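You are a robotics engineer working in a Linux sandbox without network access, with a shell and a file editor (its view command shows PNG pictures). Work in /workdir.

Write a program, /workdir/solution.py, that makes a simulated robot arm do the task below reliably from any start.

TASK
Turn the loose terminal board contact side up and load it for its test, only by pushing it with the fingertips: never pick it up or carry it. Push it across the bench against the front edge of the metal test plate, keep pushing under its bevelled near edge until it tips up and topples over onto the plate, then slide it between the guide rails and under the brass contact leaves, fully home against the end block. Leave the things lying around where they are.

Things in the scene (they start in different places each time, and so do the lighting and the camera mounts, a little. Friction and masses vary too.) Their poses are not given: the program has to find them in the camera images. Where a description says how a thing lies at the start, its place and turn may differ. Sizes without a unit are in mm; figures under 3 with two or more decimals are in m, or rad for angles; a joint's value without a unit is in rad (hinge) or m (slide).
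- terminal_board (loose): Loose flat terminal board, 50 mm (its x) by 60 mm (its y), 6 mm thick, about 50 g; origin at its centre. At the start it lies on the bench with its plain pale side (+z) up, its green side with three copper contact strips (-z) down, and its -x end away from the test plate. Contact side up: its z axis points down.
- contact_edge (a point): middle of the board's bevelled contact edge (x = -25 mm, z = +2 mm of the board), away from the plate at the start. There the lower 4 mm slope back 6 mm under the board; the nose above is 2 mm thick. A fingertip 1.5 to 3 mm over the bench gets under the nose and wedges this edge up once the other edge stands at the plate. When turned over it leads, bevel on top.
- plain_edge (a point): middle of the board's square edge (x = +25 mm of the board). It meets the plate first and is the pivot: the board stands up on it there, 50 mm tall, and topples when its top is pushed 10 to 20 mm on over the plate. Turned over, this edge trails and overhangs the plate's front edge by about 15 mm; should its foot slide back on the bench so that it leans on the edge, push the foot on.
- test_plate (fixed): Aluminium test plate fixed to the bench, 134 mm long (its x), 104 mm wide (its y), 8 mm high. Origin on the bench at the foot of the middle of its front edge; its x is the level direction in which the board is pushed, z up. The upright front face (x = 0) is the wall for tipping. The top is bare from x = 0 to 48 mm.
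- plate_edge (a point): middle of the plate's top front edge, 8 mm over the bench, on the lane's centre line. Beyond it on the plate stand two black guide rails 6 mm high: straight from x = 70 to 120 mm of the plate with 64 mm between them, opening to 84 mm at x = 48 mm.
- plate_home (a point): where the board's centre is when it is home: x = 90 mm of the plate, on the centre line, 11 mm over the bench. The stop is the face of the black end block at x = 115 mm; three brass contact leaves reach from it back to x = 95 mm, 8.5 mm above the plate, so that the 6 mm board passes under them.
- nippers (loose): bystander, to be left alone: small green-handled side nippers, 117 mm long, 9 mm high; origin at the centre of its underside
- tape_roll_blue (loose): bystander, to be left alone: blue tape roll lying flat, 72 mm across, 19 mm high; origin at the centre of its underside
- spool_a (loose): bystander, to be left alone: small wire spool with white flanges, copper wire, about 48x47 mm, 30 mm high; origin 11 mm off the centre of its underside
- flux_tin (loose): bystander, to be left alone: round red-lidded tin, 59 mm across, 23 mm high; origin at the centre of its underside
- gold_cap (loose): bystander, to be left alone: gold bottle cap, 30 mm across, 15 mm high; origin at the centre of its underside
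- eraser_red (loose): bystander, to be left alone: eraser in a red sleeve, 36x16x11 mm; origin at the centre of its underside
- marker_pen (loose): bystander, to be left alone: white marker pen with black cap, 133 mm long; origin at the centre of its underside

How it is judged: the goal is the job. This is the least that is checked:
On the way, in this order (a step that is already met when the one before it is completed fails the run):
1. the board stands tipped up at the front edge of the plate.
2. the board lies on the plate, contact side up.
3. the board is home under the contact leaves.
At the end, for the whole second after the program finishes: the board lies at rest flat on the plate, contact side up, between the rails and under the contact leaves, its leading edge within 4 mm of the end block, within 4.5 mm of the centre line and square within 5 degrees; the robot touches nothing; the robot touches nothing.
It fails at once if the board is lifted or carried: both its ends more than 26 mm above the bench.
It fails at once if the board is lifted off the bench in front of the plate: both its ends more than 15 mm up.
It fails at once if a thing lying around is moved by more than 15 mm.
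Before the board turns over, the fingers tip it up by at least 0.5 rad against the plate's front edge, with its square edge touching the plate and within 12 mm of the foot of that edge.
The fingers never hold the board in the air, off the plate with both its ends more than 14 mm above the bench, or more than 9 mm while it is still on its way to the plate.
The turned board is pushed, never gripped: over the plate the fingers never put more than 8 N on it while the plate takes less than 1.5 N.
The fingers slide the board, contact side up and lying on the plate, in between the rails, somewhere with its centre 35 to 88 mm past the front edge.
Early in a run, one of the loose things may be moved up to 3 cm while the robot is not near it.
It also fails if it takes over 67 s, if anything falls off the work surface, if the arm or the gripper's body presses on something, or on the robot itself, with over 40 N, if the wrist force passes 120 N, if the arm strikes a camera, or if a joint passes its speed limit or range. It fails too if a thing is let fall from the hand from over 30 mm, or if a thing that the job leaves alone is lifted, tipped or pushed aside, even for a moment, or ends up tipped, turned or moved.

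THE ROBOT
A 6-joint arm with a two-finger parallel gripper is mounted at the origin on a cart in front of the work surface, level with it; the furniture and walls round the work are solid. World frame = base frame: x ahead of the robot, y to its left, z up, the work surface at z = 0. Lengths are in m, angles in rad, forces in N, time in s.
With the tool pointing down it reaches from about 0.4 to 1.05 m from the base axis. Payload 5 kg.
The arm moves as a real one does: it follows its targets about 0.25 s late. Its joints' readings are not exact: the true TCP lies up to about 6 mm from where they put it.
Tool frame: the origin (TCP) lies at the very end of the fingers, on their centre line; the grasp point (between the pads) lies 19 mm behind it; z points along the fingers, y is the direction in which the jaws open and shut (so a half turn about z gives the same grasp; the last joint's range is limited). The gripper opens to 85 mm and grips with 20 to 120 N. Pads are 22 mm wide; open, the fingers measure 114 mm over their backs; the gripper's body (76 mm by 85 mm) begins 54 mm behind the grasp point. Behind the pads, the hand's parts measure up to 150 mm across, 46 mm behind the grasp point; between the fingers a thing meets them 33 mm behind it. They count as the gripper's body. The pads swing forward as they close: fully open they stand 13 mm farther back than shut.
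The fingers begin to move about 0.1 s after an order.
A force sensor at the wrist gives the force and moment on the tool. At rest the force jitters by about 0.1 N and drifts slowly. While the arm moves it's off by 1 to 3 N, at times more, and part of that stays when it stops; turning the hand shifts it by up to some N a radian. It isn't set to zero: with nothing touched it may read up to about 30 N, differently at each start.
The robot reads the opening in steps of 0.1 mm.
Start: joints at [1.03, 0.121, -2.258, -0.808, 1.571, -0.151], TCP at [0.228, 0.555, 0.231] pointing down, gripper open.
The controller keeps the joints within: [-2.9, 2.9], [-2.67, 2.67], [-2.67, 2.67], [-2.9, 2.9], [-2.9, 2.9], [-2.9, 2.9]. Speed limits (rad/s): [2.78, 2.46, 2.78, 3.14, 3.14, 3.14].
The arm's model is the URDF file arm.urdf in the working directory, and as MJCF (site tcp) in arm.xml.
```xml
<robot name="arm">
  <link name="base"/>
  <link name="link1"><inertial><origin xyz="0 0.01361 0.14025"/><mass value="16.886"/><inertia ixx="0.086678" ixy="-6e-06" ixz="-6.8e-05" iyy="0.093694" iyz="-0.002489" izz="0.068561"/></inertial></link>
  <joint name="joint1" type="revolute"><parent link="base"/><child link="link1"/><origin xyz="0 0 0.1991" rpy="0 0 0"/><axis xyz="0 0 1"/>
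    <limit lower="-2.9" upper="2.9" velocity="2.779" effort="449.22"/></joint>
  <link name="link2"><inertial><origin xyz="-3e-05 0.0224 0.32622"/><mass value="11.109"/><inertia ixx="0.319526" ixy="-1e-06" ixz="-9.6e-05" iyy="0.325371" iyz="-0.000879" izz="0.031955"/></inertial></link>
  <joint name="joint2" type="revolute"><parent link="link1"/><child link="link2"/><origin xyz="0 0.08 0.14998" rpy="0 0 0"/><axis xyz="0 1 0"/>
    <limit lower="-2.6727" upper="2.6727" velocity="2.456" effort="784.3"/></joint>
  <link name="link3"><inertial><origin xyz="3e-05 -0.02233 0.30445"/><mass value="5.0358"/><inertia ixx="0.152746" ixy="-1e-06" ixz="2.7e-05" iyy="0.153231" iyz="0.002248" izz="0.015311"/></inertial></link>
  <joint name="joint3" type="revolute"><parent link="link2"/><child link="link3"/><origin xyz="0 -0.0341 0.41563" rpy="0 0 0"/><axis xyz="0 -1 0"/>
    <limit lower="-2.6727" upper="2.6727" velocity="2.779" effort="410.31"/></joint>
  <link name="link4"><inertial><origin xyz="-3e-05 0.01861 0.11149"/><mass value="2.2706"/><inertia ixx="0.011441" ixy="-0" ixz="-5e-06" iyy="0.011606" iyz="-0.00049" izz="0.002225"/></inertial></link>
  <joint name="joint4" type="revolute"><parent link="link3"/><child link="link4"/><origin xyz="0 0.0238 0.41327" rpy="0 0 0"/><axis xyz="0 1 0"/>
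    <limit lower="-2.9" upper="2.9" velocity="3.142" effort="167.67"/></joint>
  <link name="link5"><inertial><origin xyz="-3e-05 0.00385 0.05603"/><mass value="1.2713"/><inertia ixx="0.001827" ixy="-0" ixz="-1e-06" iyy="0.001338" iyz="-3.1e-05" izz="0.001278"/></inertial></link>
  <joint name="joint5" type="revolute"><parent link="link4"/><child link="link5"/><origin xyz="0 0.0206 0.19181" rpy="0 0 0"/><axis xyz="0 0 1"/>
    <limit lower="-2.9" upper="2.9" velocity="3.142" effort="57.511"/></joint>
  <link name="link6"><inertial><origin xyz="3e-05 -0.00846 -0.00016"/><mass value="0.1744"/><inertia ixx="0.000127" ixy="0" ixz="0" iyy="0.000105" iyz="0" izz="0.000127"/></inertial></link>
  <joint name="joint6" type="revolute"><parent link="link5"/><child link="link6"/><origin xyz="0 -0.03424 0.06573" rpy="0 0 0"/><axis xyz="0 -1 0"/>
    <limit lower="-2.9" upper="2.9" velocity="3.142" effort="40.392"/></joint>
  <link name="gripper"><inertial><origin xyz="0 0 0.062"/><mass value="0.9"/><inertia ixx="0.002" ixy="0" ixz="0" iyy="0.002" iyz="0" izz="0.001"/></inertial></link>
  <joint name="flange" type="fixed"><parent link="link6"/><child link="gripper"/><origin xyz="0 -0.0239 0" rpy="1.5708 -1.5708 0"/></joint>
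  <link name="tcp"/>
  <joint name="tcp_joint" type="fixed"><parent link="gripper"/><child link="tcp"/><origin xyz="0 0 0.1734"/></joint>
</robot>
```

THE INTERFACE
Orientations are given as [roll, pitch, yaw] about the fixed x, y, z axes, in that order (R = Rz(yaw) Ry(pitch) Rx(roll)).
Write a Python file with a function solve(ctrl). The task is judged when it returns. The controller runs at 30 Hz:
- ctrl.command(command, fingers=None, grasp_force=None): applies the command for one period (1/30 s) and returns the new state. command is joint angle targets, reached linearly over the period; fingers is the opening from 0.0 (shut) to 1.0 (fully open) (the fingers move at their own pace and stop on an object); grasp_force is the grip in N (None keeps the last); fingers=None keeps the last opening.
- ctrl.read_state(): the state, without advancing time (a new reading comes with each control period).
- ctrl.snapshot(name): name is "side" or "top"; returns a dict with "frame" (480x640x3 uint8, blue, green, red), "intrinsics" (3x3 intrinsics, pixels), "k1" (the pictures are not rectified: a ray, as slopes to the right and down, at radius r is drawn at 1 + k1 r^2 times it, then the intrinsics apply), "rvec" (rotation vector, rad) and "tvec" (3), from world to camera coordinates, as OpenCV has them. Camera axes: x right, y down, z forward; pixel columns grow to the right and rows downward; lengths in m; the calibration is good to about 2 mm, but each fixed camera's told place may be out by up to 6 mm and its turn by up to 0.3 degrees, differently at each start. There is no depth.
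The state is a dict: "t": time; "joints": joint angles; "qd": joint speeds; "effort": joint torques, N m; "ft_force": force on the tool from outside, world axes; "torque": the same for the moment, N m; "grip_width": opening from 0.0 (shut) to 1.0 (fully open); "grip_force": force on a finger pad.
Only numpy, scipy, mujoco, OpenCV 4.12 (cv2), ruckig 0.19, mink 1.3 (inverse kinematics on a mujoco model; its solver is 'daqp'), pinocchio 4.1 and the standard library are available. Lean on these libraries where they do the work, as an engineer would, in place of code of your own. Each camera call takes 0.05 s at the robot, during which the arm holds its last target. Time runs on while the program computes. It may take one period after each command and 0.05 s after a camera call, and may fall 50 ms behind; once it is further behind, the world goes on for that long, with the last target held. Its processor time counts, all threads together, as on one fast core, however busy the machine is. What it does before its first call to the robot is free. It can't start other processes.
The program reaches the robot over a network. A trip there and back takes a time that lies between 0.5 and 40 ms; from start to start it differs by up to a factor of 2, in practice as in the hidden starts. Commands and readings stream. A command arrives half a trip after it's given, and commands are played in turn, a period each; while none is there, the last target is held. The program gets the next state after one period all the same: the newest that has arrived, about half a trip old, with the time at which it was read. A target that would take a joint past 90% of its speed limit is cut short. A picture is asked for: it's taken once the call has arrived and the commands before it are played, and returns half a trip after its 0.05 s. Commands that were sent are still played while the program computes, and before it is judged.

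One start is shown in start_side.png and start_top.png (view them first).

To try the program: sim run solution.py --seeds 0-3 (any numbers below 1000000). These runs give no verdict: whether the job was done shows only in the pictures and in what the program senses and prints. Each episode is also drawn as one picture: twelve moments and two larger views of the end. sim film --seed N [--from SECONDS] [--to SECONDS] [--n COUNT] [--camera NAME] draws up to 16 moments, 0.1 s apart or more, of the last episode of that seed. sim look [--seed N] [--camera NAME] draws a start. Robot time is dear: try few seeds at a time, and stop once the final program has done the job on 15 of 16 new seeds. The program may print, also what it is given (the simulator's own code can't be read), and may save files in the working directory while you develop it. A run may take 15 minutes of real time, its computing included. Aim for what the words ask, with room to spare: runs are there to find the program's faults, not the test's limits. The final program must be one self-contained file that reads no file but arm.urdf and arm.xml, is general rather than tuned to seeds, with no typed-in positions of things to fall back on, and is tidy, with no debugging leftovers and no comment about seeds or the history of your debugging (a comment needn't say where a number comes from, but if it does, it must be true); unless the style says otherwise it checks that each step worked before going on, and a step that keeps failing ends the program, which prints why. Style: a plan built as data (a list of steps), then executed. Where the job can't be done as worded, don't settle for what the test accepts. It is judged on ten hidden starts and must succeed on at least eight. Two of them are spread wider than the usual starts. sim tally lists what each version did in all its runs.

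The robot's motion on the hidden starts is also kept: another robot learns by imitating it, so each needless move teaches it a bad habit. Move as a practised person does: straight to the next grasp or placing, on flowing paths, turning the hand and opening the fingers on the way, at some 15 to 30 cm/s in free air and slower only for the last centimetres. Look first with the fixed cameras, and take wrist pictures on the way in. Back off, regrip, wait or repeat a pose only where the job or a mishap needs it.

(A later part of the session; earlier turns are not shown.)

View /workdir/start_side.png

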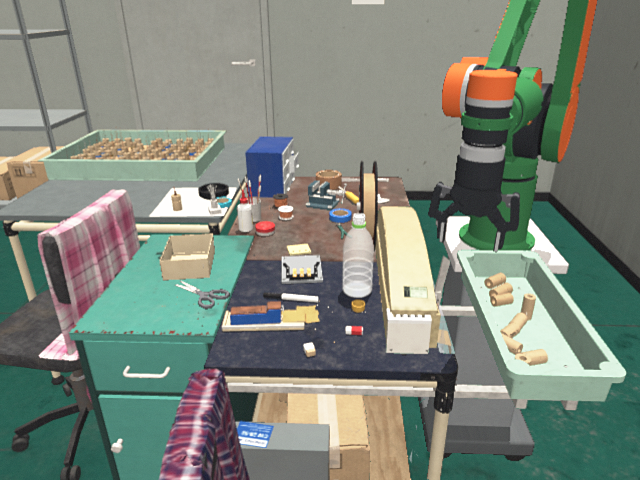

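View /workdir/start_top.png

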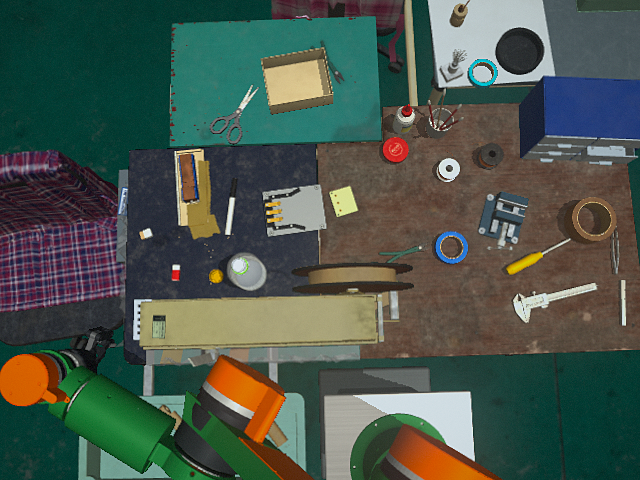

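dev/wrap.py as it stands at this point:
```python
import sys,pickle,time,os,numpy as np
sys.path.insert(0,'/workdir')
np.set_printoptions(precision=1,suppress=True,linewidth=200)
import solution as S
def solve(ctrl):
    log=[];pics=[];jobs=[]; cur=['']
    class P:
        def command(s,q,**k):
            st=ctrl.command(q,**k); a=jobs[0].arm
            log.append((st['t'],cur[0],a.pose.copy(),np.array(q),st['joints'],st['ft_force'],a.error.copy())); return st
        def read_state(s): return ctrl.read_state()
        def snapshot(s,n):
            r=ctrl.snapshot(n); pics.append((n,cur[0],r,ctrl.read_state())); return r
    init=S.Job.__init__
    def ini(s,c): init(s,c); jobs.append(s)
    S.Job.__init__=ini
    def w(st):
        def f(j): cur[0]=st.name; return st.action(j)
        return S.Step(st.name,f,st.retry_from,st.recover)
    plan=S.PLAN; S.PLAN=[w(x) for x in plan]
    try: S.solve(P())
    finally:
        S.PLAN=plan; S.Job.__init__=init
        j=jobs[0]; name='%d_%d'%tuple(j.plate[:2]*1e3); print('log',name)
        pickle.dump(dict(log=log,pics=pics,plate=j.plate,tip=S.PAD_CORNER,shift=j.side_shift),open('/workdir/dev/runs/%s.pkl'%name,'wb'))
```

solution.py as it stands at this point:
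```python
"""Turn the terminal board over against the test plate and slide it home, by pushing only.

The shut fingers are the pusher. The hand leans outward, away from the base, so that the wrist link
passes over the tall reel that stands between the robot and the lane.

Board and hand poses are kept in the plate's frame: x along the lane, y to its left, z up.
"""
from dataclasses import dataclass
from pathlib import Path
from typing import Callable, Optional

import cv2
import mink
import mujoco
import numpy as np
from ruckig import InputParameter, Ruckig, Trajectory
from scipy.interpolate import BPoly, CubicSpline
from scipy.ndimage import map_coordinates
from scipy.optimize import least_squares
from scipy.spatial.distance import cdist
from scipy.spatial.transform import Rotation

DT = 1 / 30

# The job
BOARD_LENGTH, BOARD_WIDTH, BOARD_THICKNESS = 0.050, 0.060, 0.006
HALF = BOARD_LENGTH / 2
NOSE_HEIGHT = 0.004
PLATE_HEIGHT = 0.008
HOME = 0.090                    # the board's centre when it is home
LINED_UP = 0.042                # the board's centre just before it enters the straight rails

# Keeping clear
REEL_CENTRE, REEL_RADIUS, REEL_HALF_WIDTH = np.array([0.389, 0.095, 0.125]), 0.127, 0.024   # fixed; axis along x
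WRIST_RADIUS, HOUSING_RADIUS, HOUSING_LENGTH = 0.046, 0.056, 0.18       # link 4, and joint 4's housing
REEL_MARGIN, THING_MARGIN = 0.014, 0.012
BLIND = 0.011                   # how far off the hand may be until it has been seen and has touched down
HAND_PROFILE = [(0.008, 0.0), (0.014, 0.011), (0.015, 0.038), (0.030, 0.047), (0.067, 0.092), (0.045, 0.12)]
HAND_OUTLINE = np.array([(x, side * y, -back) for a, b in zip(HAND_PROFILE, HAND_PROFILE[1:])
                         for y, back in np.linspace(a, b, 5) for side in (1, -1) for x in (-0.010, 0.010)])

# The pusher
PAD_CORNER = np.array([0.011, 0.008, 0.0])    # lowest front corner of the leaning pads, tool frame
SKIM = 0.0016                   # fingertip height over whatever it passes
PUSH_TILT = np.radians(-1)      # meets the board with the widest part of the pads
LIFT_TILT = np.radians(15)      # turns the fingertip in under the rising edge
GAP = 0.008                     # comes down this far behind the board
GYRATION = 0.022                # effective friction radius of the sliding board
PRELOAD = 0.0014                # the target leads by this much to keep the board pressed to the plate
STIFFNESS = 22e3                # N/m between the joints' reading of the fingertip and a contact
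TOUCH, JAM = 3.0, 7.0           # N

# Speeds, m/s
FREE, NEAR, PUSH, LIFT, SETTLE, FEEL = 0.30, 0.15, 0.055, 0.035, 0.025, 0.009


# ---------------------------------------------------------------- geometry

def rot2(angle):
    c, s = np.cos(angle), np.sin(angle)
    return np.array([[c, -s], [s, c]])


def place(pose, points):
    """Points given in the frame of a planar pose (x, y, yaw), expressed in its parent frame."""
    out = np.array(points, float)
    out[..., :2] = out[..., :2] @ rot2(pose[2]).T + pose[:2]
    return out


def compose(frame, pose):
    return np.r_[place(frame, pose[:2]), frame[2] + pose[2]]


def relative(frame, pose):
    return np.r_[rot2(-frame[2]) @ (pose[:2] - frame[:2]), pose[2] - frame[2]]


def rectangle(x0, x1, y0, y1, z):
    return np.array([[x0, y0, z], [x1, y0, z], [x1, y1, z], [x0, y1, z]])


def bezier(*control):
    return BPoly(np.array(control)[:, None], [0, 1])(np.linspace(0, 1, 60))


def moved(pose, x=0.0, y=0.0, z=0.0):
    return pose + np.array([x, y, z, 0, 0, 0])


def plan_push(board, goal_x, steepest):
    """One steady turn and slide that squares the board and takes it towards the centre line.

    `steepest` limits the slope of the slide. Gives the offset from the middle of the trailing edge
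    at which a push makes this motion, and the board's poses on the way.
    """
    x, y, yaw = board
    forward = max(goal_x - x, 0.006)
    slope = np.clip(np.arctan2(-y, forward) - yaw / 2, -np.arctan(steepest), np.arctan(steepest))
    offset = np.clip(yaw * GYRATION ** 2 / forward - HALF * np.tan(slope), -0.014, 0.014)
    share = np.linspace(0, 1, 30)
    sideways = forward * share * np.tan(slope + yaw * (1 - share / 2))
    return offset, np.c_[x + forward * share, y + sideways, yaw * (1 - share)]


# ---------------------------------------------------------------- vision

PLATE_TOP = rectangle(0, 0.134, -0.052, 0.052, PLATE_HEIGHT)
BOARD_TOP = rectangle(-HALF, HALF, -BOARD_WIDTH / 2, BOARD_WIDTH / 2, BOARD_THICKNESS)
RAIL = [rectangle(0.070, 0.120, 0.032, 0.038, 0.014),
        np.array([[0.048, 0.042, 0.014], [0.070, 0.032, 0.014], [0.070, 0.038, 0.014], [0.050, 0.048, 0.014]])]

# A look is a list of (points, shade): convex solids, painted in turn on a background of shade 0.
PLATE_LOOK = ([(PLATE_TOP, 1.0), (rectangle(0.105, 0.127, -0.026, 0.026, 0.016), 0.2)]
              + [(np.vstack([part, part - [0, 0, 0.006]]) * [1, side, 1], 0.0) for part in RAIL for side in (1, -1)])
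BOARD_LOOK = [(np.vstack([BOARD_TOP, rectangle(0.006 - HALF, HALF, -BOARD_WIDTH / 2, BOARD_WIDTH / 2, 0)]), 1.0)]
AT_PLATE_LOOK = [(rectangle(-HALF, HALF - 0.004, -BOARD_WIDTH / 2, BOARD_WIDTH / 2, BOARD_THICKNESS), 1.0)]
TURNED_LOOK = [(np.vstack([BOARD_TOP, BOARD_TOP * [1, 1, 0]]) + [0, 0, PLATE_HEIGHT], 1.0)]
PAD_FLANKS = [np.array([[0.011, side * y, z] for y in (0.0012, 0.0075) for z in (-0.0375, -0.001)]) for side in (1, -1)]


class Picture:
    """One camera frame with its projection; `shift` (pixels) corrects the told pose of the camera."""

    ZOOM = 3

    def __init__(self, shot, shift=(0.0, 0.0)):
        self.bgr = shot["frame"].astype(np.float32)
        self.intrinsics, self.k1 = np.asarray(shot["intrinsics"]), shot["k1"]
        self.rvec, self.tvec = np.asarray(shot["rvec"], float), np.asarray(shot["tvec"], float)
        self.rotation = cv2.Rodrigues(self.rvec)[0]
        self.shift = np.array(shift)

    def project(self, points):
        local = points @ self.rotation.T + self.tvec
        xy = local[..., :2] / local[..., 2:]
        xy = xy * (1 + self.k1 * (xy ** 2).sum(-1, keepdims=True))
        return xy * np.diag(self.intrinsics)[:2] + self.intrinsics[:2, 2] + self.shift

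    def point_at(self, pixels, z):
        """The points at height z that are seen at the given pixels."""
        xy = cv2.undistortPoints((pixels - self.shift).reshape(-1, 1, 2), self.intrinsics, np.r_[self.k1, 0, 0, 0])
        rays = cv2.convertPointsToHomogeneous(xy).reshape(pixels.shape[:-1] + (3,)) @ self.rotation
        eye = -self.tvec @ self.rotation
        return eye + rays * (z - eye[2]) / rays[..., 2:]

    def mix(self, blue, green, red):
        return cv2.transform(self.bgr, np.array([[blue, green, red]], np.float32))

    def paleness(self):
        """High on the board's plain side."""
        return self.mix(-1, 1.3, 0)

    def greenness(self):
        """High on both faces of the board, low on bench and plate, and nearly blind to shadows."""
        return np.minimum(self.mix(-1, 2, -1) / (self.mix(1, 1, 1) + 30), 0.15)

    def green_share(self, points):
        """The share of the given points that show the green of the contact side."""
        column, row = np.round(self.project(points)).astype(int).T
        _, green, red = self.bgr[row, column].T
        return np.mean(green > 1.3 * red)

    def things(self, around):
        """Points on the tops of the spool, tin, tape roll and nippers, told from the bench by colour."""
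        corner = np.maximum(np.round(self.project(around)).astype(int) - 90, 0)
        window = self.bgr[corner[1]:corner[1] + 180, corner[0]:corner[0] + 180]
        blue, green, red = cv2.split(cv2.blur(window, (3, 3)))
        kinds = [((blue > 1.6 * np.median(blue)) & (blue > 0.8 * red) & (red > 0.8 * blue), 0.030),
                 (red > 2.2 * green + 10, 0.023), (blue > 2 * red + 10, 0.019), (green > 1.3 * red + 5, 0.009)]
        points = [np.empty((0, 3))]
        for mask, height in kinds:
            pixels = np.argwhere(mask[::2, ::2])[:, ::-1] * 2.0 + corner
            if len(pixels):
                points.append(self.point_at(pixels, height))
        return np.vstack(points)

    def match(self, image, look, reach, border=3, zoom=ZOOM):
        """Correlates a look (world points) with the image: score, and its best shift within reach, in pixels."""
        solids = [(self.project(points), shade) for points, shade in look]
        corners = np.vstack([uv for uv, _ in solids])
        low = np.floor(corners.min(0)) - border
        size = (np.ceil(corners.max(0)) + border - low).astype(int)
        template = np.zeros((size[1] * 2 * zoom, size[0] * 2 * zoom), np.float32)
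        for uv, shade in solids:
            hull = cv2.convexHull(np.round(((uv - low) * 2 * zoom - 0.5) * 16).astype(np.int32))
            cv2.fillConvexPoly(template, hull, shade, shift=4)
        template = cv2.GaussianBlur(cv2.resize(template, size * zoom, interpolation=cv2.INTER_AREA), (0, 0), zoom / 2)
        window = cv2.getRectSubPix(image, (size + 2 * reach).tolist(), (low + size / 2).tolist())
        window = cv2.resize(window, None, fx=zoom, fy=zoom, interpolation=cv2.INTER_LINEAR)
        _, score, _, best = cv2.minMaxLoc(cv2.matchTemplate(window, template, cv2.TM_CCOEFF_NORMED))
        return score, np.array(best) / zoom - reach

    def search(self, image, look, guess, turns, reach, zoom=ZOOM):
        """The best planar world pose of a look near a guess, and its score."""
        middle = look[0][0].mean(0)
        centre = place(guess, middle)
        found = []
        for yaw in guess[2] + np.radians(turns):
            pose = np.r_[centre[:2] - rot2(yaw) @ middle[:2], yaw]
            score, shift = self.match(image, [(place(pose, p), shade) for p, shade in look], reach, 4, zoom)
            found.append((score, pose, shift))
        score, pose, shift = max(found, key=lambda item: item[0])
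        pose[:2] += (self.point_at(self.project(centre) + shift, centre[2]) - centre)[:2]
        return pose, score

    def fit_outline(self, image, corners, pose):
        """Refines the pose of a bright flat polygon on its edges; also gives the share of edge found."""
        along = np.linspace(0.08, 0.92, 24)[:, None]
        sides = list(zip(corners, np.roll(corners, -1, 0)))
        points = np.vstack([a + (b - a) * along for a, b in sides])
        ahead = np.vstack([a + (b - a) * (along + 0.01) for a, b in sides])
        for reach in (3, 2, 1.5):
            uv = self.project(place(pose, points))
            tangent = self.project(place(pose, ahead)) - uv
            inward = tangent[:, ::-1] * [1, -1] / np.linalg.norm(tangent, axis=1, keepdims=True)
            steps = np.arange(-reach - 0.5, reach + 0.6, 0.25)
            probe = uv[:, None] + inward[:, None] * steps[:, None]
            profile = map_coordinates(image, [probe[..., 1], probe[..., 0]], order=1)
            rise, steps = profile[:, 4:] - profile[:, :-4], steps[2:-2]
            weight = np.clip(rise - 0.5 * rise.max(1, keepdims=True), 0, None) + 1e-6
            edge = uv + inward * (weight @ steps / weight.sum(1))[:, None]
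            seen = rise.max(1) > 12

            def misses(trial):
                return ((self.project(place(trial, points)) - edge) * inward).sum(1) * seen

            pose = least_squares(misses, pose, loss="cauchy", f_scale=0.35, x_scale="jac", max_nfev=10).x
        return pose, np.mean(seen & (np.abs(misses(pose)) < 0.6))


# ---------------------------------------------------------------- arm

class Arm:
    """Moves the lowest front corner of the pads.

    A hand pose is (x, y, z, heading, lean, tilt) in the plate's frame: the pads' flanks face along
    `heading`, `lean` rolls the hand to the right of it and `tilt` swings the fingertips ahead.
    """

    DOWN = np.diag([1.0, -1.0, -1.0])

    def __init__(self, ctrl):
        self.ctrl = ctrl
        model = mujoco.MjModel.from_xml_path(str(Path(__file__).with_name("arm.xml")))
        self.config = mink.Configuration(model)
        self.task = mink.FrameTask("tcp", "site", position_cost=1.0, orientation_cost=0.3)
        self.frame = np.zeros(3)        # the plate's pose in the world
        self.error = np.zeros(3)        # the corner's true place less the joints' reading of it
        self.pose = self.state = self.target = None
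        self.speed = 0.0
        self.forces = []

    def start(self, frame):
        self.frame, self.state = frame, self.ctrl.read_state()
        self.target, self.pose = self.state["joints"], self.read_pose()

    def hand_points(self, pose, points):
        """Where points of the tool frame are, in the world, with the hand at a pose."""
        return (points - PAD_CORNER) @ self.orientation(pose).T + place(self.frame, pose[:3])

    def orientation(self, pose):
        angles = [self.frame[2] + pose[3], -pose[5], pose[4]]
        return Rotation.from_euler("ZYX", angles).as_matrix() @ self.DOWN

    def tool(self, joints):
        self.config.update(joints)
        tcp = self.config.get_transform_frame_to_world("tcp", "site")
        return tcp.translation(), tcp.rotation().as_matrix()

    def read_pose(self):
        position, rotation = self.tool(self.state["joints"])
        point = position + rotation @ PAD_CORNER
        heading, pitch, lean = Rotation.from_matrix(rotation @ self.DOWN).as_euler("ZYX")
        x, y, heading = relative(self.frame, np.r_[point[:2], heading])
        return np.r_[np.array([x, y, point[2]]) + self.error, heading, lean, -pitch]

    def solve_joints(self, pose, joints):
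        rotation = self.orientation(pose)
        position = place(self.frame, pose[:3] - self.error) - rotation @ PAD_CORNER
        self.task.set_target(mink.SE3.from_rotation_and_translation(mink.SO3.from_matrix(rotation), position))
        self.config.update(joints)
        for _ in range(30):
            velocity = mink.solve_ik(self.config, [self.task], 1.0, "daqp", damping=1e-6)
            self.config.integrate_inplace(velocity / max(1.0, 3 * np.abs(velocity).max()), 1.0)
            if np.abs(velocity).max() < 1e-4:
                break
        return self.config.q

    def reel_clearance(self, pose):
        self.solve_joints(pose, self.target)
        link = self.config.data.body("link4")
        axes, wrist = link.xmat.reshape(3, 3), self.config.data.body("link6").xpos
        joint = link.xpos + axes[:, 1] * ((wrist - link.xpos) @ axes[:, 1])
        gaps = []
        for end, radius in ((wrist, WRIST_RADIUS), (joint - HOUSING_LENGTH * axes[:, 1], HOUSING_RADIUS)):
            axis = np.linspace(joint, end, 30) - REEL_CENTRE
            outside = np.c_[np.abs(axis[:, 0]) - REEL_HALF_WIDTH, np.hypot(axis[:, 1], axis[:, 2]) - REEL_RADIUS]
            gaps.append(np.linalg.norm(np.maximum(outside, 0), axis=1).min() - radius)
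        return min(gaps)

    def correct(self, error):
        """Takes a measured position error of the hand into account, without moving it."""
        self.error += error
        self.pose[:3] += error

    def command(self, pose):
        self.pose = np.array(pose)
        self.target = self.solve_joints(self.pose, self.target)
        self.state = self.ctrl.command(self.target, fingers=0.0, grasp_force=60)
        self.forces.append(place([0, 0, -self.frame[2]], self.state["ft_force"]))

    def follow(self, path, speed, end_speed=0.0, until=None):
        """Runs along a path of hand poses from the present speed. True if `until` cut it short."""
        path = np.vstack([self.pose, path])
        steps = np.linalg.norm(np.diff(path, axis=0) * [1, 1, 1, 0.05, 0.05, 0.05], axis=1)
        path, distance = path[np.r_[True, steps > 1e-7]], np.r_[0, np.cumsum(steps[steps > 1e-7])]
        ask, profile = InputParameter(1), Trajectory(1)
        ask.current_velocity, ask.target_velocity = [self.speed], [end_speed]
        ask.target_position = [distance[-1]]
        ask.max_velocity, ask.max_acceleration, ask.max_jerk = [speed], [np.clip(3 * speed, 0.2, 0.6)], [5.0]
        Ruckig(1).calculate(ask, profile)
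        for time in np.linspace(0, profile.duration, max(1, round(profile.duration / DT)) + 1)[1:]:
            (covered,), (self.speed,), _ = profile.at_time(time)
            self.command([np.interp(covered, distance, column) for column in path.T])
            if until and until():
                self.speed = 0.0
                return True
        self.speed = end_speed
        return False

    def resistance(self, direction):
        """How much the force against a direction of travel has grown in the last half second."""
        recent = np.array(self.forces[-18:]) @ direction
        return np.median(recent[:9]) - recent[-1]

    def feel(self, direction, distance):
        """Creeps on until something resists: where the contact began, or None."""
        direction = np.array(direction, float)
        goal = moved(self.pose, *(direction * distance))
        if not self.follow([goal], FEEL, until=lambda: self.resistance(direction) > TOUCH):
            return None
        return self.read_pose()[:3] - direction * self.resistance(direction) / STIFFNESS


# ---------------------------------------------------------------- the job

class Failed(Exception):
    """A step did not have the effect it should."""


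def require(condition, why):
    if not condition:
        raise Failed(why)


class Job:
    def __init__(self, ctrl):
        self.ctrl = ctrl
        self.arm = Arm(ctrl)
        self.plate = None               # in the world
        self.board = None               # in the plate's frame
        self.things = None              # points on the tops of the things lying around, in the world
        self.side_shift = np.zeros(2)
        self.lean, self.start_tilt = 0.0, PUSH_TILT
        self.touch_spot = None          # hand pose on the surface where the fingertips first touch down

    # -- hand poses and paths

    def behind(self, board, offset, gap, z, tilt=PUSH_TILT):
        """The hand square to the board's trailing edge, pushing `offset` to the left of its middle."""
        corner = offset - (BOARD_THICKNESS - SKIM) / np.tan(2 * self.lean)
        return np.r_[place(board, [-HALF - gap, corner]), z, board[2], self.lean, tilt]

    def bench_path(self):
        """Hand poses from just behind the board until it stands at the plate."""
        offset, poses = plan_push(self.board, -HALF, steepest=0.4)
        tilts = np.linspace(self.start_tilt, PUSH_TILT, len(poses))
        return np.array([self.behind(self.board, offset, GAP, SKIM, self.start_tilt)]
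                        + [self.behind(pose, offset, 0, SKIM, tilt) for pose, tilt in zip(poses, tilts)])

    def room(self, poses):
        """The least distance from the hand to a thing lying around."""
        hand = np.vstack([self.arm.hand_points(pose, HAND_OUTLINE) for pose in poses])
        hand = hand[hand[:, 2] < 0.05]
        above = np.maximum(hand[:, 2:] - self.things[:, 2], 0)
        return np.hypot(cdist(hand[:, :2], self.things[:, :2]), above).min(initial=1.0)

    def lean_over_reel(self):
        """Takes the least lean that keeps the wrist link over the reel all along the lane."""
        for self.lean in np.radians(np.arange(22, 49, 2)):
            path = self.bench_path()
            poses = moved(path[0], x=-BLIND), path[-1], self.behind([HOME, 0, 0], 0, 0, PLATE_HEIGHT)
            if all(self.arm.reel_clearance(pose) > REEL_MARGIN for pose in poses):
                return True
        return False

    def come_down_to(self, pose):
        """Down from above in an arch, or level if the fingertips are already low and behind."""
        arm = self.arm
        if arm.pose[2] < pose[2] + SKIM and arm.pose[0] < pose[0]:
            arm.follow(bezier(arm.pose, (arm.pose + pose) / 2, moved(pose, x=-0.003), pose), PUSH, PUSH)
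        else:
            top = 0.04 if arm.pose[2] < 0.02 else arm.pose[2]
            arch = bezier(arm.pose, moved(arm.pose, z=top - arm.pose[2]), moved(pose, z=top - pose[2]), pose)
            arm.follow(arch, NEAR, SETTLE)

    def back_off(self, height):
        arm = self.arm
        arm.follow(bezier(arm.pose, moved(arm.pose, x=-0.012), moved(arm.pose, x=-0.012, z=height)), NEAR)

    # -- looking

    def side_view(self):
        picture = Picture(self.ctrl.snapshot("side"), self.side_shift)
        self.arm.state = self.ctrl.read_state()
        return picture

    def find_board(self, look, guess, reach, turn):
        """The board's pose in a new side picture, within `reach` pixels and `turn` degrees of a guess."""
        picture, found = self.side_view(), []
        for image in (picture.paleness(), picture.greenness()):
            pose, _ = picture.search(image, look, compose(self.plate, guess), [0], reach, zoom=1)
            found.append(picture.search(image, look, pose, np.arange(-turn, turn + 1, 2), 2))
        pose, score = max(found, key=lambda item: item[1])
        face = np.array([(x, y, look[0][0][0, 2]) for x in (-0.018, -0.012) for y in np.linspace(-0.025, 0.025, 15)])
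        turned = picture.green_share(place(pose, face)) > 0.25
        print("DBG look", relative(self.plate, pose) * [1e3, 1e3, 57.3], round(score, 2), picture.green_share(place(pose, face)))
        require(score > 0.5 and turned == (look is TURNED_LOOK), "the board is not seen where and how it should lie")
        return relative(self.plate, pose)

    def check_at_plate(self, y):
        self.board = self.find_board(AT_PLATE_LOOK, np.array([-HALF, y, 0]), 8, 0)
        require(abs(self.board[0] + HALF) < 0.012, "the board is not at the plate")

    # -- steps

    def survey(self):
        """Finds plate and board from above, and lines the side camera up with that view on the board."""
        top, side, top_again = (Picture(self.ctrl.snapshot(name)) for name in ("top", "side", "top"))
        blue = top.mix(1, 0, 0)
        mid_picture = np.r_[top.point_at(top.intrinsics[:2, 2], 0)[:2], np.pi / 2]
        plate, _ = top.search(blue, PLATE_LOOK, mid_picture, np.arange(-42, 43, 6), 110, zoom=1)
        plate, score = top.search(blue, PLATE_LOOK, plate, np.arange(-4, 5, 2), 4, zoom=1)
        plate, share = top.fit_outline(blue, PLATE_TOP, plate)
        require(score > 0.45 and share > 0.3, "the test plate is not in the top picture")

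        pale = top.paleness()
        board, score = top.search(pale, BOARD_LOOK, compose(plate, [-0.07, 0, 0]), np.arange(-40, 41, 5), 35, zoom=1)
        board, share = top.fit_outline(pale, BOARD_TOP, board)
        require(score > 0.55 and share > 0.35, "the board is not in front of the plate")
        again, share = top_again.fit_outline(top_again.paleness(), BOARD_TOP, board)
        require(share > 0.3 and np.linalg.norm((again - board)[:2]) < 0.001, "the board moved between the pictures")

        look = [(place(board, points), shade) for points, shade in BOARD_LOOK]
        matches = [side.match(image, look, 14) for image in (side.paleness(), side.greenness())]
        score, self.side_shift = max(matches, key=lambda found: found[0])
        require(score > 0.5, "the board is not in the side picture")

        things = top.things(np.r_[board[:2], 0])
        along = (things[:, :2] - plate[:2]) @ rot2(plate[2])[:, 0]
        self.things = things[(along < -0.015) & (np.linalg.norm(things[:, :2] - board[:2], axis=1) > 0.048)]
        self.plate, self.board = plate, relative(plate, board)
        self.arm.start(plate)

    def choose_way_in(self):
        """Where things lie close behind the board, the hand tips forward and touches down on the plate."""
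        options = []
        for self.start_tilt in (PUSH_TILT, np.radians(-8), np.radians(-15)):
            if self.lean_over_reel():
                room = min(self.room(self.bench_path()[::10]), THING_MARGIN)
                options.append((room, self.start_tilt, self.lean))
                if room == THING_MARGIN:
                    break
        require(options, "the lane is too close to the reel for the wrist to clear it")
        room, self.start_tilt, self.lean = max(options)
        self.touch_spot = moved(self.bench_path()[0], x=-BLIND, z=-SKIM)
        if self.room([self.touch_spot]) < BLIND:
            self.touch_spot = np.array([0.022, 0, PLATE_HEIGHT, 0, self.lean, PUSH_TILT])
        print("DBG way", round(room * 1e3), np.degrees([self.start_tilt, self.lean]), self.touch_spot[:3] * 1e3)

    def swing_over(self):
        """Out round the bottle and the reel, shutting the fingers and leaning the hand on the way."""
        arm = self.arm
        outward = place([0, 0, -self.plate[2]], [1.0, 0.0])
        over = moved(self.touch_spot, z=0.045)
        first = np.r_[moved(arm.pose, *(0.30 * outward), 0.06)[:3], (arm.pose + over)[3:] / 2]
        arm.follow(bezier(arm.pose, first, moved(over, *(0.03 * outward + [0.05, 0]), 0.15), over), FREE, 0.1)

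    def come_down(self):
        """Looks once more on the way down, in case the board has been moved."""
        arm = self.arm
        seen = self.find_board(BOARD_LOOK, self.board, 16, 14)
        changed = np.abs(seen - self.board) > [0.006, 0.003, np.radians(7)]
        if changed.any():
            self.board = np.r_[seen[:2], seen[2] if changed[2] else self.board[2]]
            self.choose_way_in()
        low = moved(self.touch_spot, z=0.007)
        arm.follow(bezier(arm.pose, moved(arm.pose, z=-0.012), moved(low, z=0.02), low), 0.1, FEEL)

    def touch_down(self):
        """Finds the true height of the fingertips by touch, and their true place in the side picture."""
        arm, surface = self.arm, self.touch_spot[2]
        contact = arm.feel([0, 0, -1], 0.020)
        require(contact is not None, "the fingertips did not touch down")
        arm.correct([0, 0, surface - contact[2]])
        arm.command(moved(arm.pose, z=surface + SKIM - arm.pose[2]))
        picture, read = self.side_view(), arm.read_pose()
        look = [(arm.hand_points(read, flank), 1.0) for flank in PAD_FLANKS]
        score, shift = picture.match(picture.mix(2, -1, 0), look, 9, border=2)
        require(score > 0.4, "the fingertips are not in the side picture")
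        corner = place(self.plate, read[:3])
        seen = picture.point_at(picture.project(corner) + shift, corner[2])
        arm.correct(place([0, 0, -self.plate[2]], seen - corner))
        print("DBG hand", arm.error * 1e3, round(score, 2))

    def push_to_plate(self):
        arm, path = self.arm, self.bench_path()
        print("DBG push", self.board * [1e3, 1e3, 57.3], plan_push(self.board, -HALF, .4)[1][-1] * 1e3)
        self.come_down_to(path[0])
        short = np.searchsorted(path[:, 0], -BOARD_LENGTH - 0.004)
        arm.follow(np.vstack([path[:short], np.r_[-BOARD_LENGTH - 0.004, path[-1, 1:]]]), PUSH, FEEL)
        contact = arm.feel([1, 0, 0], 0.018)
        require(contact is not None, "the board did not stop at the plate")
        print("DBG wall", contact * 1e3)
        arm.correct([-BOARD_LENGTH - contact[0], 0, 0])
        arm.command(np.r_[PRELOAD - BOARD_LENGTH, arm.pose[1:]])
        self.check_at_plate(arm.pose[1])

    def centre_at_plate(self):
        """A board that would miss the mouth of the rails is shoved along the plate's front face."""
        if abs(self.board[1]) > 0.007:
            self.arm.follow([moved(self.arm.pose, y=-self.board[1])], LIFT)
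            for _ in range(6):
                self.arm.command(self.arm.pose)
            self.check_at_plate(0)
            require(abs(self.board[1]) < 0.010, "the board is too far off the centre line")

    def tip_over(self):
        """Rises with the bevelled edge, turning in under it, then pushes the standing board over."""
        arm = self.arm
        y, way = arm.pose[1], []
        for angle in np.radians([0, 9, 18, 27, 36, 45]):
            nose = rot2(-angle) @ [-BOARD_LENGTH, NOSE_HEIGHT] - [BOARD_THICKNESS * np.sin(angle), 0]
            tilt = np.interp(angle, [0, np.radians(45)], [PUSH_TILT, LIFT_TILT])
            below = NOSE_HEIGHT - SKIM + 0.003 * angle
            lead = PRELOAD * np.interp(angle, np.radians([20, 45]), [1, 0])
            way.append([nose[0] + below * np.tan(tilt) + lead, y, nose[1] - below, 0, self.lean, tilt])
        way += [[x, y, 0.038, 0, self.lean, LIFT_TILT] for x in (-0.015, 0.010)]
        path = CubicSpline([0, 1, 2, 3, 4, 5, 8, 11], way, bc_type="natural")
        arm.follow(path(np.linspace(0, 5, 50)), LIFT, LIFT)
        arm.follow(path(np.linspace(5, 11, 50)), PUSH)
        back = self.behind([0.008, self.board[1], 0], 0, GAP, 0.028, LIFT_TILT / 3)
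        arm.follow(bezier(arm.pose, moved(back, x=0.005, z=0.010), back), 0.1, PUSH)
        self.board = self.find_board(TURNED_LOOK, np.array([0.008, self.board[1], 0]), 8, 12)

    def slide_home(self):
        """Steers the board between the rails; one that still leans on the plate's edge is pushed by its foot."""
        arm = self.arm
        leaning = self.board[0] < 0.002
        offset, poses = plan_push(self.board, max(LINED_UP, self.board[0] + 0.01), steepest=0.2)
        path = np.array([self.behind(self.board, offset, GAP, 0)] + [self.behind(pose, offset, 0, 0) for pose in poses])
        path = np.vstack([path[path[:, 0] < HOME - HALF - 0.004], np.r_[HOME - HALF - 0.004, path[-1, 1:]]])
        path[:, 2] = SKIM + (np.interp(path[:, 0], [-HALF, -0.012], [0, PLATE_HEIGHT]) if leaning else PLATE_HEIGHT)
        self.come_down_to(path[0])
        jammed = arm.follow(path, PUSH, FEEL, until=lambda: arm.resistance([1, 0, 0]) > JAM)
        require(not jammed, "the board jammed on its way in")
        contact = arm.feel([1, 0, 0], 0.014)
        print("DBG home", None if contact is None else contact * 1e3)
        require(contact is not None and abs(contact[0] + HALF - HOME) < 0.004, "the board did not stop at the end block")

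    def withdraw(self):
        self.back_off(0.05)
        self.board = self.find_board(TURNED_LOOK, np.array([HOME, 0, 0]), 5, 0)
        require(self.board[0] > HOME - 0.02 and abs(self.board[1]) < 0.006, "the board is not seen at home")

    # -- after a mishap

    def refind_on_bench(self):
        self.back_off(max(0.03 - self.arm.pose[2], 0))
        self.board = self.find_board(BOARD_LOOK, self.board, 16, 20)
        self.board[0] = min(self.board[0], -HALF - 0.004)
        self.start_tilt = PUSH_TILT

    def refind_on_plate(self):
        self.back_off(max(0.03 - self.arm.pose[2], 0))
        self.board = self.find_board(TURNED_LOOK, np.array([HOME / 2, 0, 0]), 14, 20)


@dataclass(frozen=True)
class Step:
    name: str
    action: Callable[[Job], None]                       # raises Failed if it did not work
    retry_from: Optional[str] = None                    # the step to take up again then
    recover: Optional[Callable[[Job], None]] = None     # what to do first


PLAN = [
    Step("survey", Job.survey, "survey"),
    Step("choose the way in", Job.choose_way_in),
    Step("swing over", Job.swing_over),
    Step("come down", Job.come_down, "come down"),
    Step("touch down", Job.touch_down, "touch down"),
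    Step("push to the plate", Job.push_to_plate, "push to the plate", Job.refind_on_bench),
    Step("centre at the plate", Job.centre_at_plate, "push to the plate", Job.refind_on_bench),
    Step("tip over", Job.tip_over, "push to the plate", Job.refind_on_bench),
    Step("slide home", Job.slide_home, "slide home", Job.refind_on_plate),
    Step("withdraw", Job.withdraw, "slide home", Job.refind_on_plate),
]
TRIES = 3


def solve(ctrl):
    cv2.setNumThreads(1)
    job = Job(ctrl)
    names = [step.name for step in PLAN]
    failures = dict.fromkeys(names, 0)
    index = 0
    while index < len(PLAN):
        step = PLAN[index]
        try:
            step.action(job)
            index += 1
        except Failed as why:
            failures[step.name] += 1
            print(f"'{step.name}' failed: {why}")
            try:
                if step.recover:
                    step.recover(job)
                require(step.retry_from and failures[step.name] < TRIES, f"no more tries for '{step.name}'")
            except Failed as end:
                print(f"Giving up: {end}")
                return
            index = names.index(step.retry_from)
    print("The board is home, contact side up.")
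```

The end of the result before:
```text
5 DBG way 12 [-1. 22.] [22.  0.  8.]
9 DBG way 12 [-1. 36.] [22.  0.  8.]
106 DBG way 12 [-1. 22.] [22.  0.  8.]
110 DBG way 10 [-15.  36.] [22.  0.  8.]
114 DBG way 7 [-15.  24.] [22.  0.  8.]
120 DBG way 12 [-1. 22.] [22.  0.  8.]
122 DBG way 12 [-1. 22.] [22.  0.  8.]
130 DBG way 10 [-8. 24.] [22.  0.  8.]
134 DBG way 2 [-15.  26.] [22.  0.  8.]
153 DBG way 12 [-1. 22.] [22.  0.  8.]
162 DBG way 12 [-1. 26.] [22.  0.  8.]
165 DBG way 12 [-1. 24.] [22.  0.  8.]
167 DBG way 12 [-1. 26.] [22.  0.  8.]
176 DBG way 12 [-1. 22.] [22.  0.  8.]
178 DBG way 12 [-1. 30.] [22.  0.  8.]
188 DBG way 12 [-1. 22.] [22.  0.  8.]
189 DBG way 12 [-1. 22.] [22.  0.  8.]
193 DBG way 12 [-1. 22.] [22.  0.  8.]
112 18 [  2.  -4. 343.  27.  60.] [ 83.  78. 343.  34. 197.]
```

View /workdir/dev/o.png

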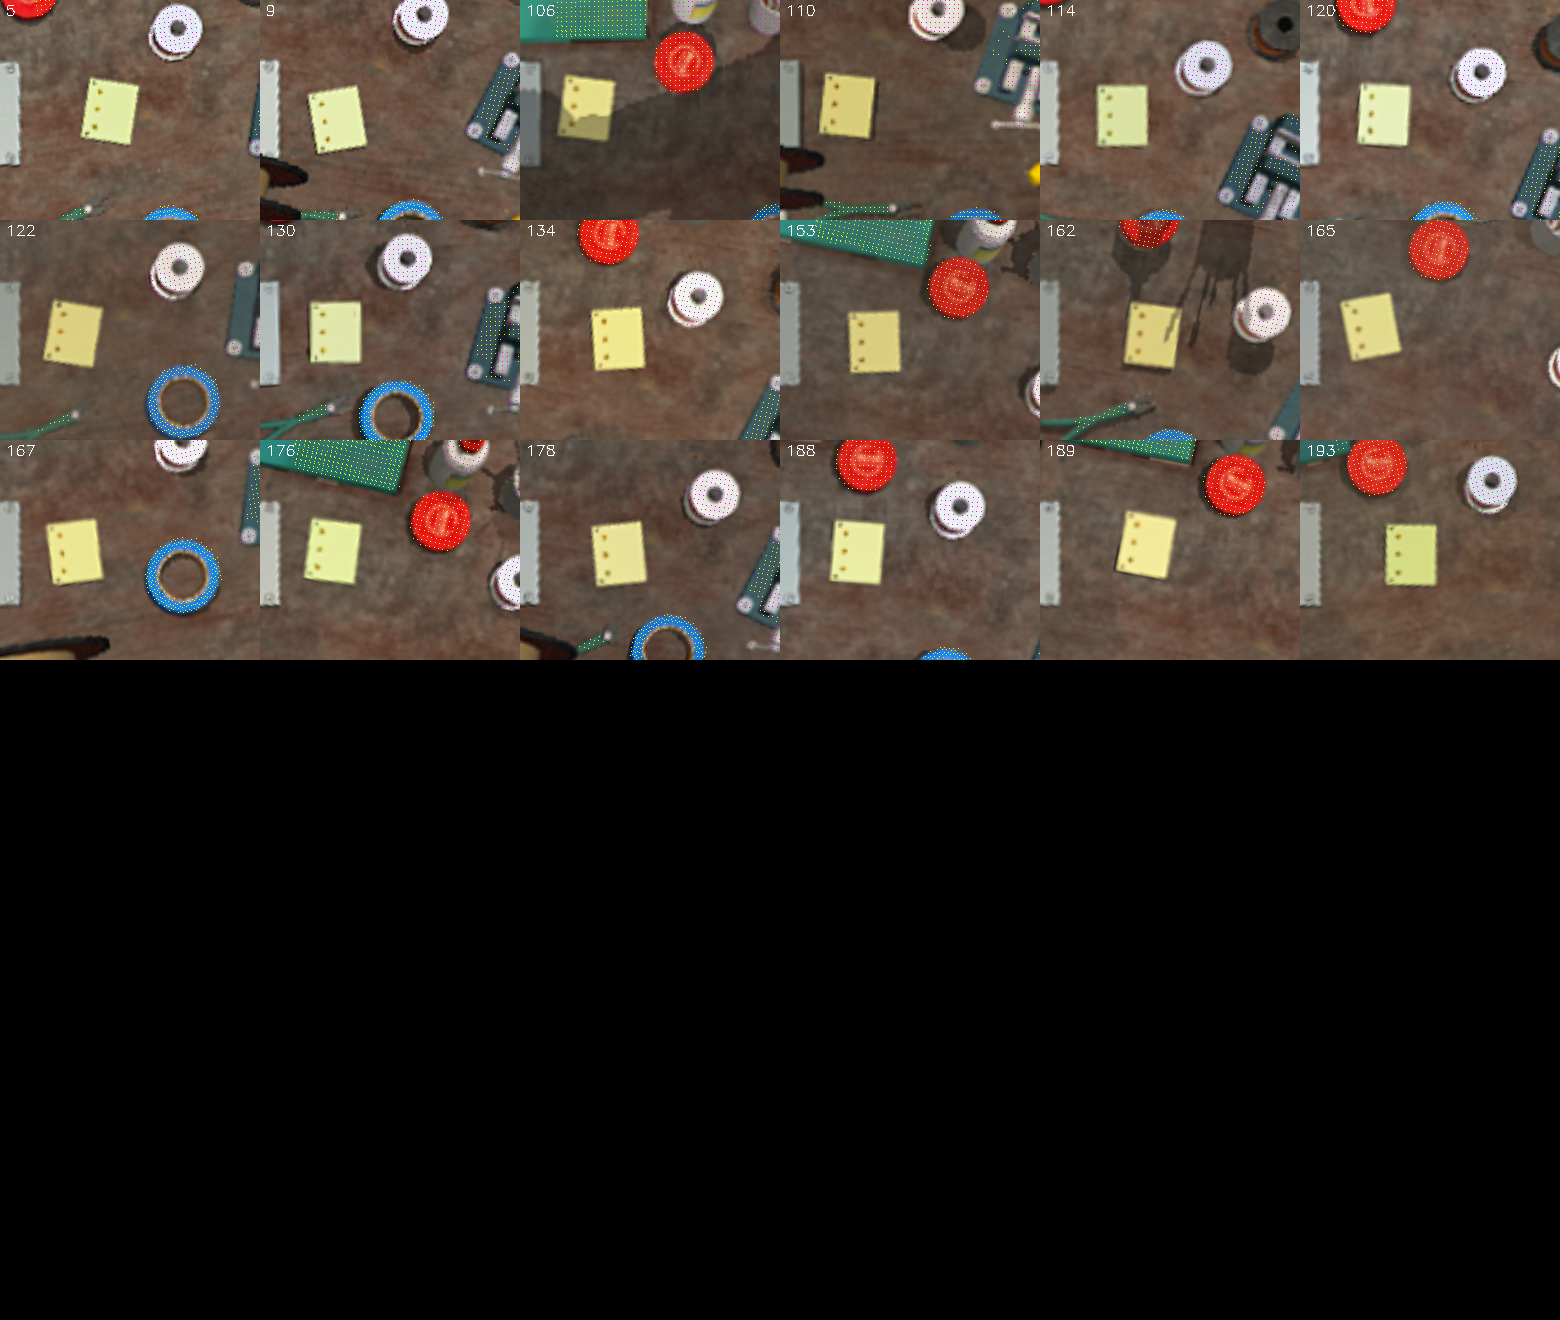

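```bash
cd /workdir; sed -i 's/(PUSH_TILT, np.radians(-8), np.radians(-15))/PUSH_TILT - np.radians([0, 7, 14, 21])/; s/\*(0.30 \* outward), 0.06)/*(0.33 * outward), 0.09)/; s/\*(0.03 \* outward + \[0.05, 0\]), 0.15)/*(0.07 * outward + [0.05, 0]), 0.16)/' solution.py; cd dev; python3 t3.py | grep -v "way 12"; cd ..; sim run dev/wrap.py --seeds 2-5
```

```text
114 DBG way 9 [-22.  26.] [22.  0.  8.]
134 DBG way 3 [-22.  28.] [22.  0.  8.]
112 17 [  2.  23. 343.  29.  59.] [ 98. 103. 343.  35. 216.]
seed 2: ran (15.44 s, 0.07 s of it while the program computed)
  peaks (forces smoothed over 0.04 s; joint_speed as a share of its limit): {'wrist_N': 46.29, 'joint_speed': 0.19}
  printed:
    DBG way 12 [-1. 22.] [-110.2    3.9    0. ]
    DBG look [-65.6   4.3 -10.2] 0.98 0.0
    DBG hand [-2.9 -9.7  3.5] 0.86
    DBG push [-65.6   4.3 -10.2] [-25.   0.  -0.]
    DBG wall [-55.2  -5.9   1.5]
    DBG look [-22.2   2.    0. ] 0.93 0.0
    DBG look [ 4.  -0.4  6. ] 0.78 0.7333333333333333
    DBG home [64.3 -2.2  9.6]
    DBG look [87.9  0.2  0. ] 0.91 0.7
    The board is home, contact side up.
    log 614_45
seed 3: ran (16.6 s, 0.07 s of it while the program computed)
  peaks (forces smoothed over 0.04 s; joint_speed as a share of its limit): {'wrist_N': 71.8, 'joint_speed': 0.21}
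  printed:
    DBG way 12 [-1. 22.] [-135.7   -4.4    0. ]
    DBG look [-86.3  -1.9  -9.8] 0.96 0.0
    DBG hand [-2.2 -4.2  3.6] 0.83
    DBG push [-90.9  -1.2  -7.8] [-25.  -0.  -0.]
    DBG wall [-46.7  -7.7   1.6]
    DBG look [-19.1   0.2   0. ] 0.91 0.0
    DBG look [ 8.   0.2 -6. ] 0.8 0.6
    'slide home' failed: the board jammed on its way in
    DBG look [90.2  0.2  4. ] 0.83 0.4666666666666667
    'slide home' failed: the board jammed on its way in
    DBG look [95.6 -0.4  8. ] 0.75 0.13333333333333333
    Giving up: the board is not seen where and how it should lie
    log 592_115
seed 4: ran (17.11 s, 0.07 s of it while the program computed)
  peaks (forces smoothed over 0.04 s; joint_speed as a share of its limit): {'wrist_N': 35.47, 'joint_speed': 0.2}
  printed:
    DBG way 12 [-1. 22.] [22.  0.  8.]
    DBG look [-91.4  -2.6  -8.8] 0.98 0.0
    'touch down' failed: the fingertips are not in the side picture
    'touch down' failed: the fingertips are not in the side picture
    DBG hand [-2.7  1.3  3.3] 0.42
    DBG push [-91.4  -2.6  -8.8] [-25.  -0.  -0.]
    DBG wall [-52.3  -8.6   1.6]
    DBG look [-20.1   0.    0. ] 0.9 0.0
    DBG look [ 6.1 -1.5  2. ] 0.85 0.7
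    DBG home [64.3 -4.7  9.6]
    DBG look [85.8 -0.2  0. ] 0.93 0.4666666666666667
    The board is home, contact side up.
    log 567_27
seed 5: ran (25.49 s, 0.06 s of it while the program computed)
  peaks (forces smoothed over 0.04 s; joint_speed as a share of its limit): {'wrist_N': 106.15, 'joint_speed': 0.2}
  printed:
    DBG way 12 [-1. 28.] [-137.1   -3.5    0. ]
    DBG look [-89.9  -0.9  -8.4] 0.95 0.0
    DBG hand [-42.3  16.    3.4] 0.4
    DBG push [-92.3  -2.2 -10.4] [-25.   0.  -0.]
    DBG wall [-41.7  -7.4   1.6]
    DBG look [-26.6   9.6   0. ] 0.75 0.0
    DBG look [-25.8   9.    0. ] 0.76 0.0
    DBG look [-17.3   8.2   8. ] 0.85 0.0
    'tip over' failed: the board is not seen where and how it should lie
    DBG look [-32.9   8.8   8. ] 0.87 0.0
    DBG push [-32.9   8.8   8. ] [-25.    6.2   0. ]
    DBG wall [-64.5  12.9   3.7]
    DBG look [-21.9   9.6   0. ] 0.63 0.0
    DBG look [-23.1   5.3   0. ] 0.65 0.0
    DBG look [-17.4   5.5   6. ] 0.89 0.0
    'tip over' failed: the board is not seen where and how it should lie
    DBG look [-34.6   1.6   2. ] 0.89 0.0
    DBG push [-34.6   1.6   2. ] [-25.   0.   0.]
    DBG wall [-65.9   2.    3.5]
    DBG look [-22.7   3.7   0. ] 0.7 0.0
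    DBG look [-19.7   2.5   2. ] 0.9 0.0
    'tip over' failed: the board is not seen where and how it should lie
    DBG look [-36.4  -0.6   8. ] 0.9 0.0
    Giving up: no more tries for 'tip over'
    log 524_22
seed 2 drawn, picture: /workdir/pics/film_21_2.png
seed 3 drawn, picture: /workdir/pics/film_21_3.png
seed 4 drawn, picture: /workdir/pics/film_21_4.png
seed 5 drawn, picture: /workdir/pics/film_21_5.png
4 run
```

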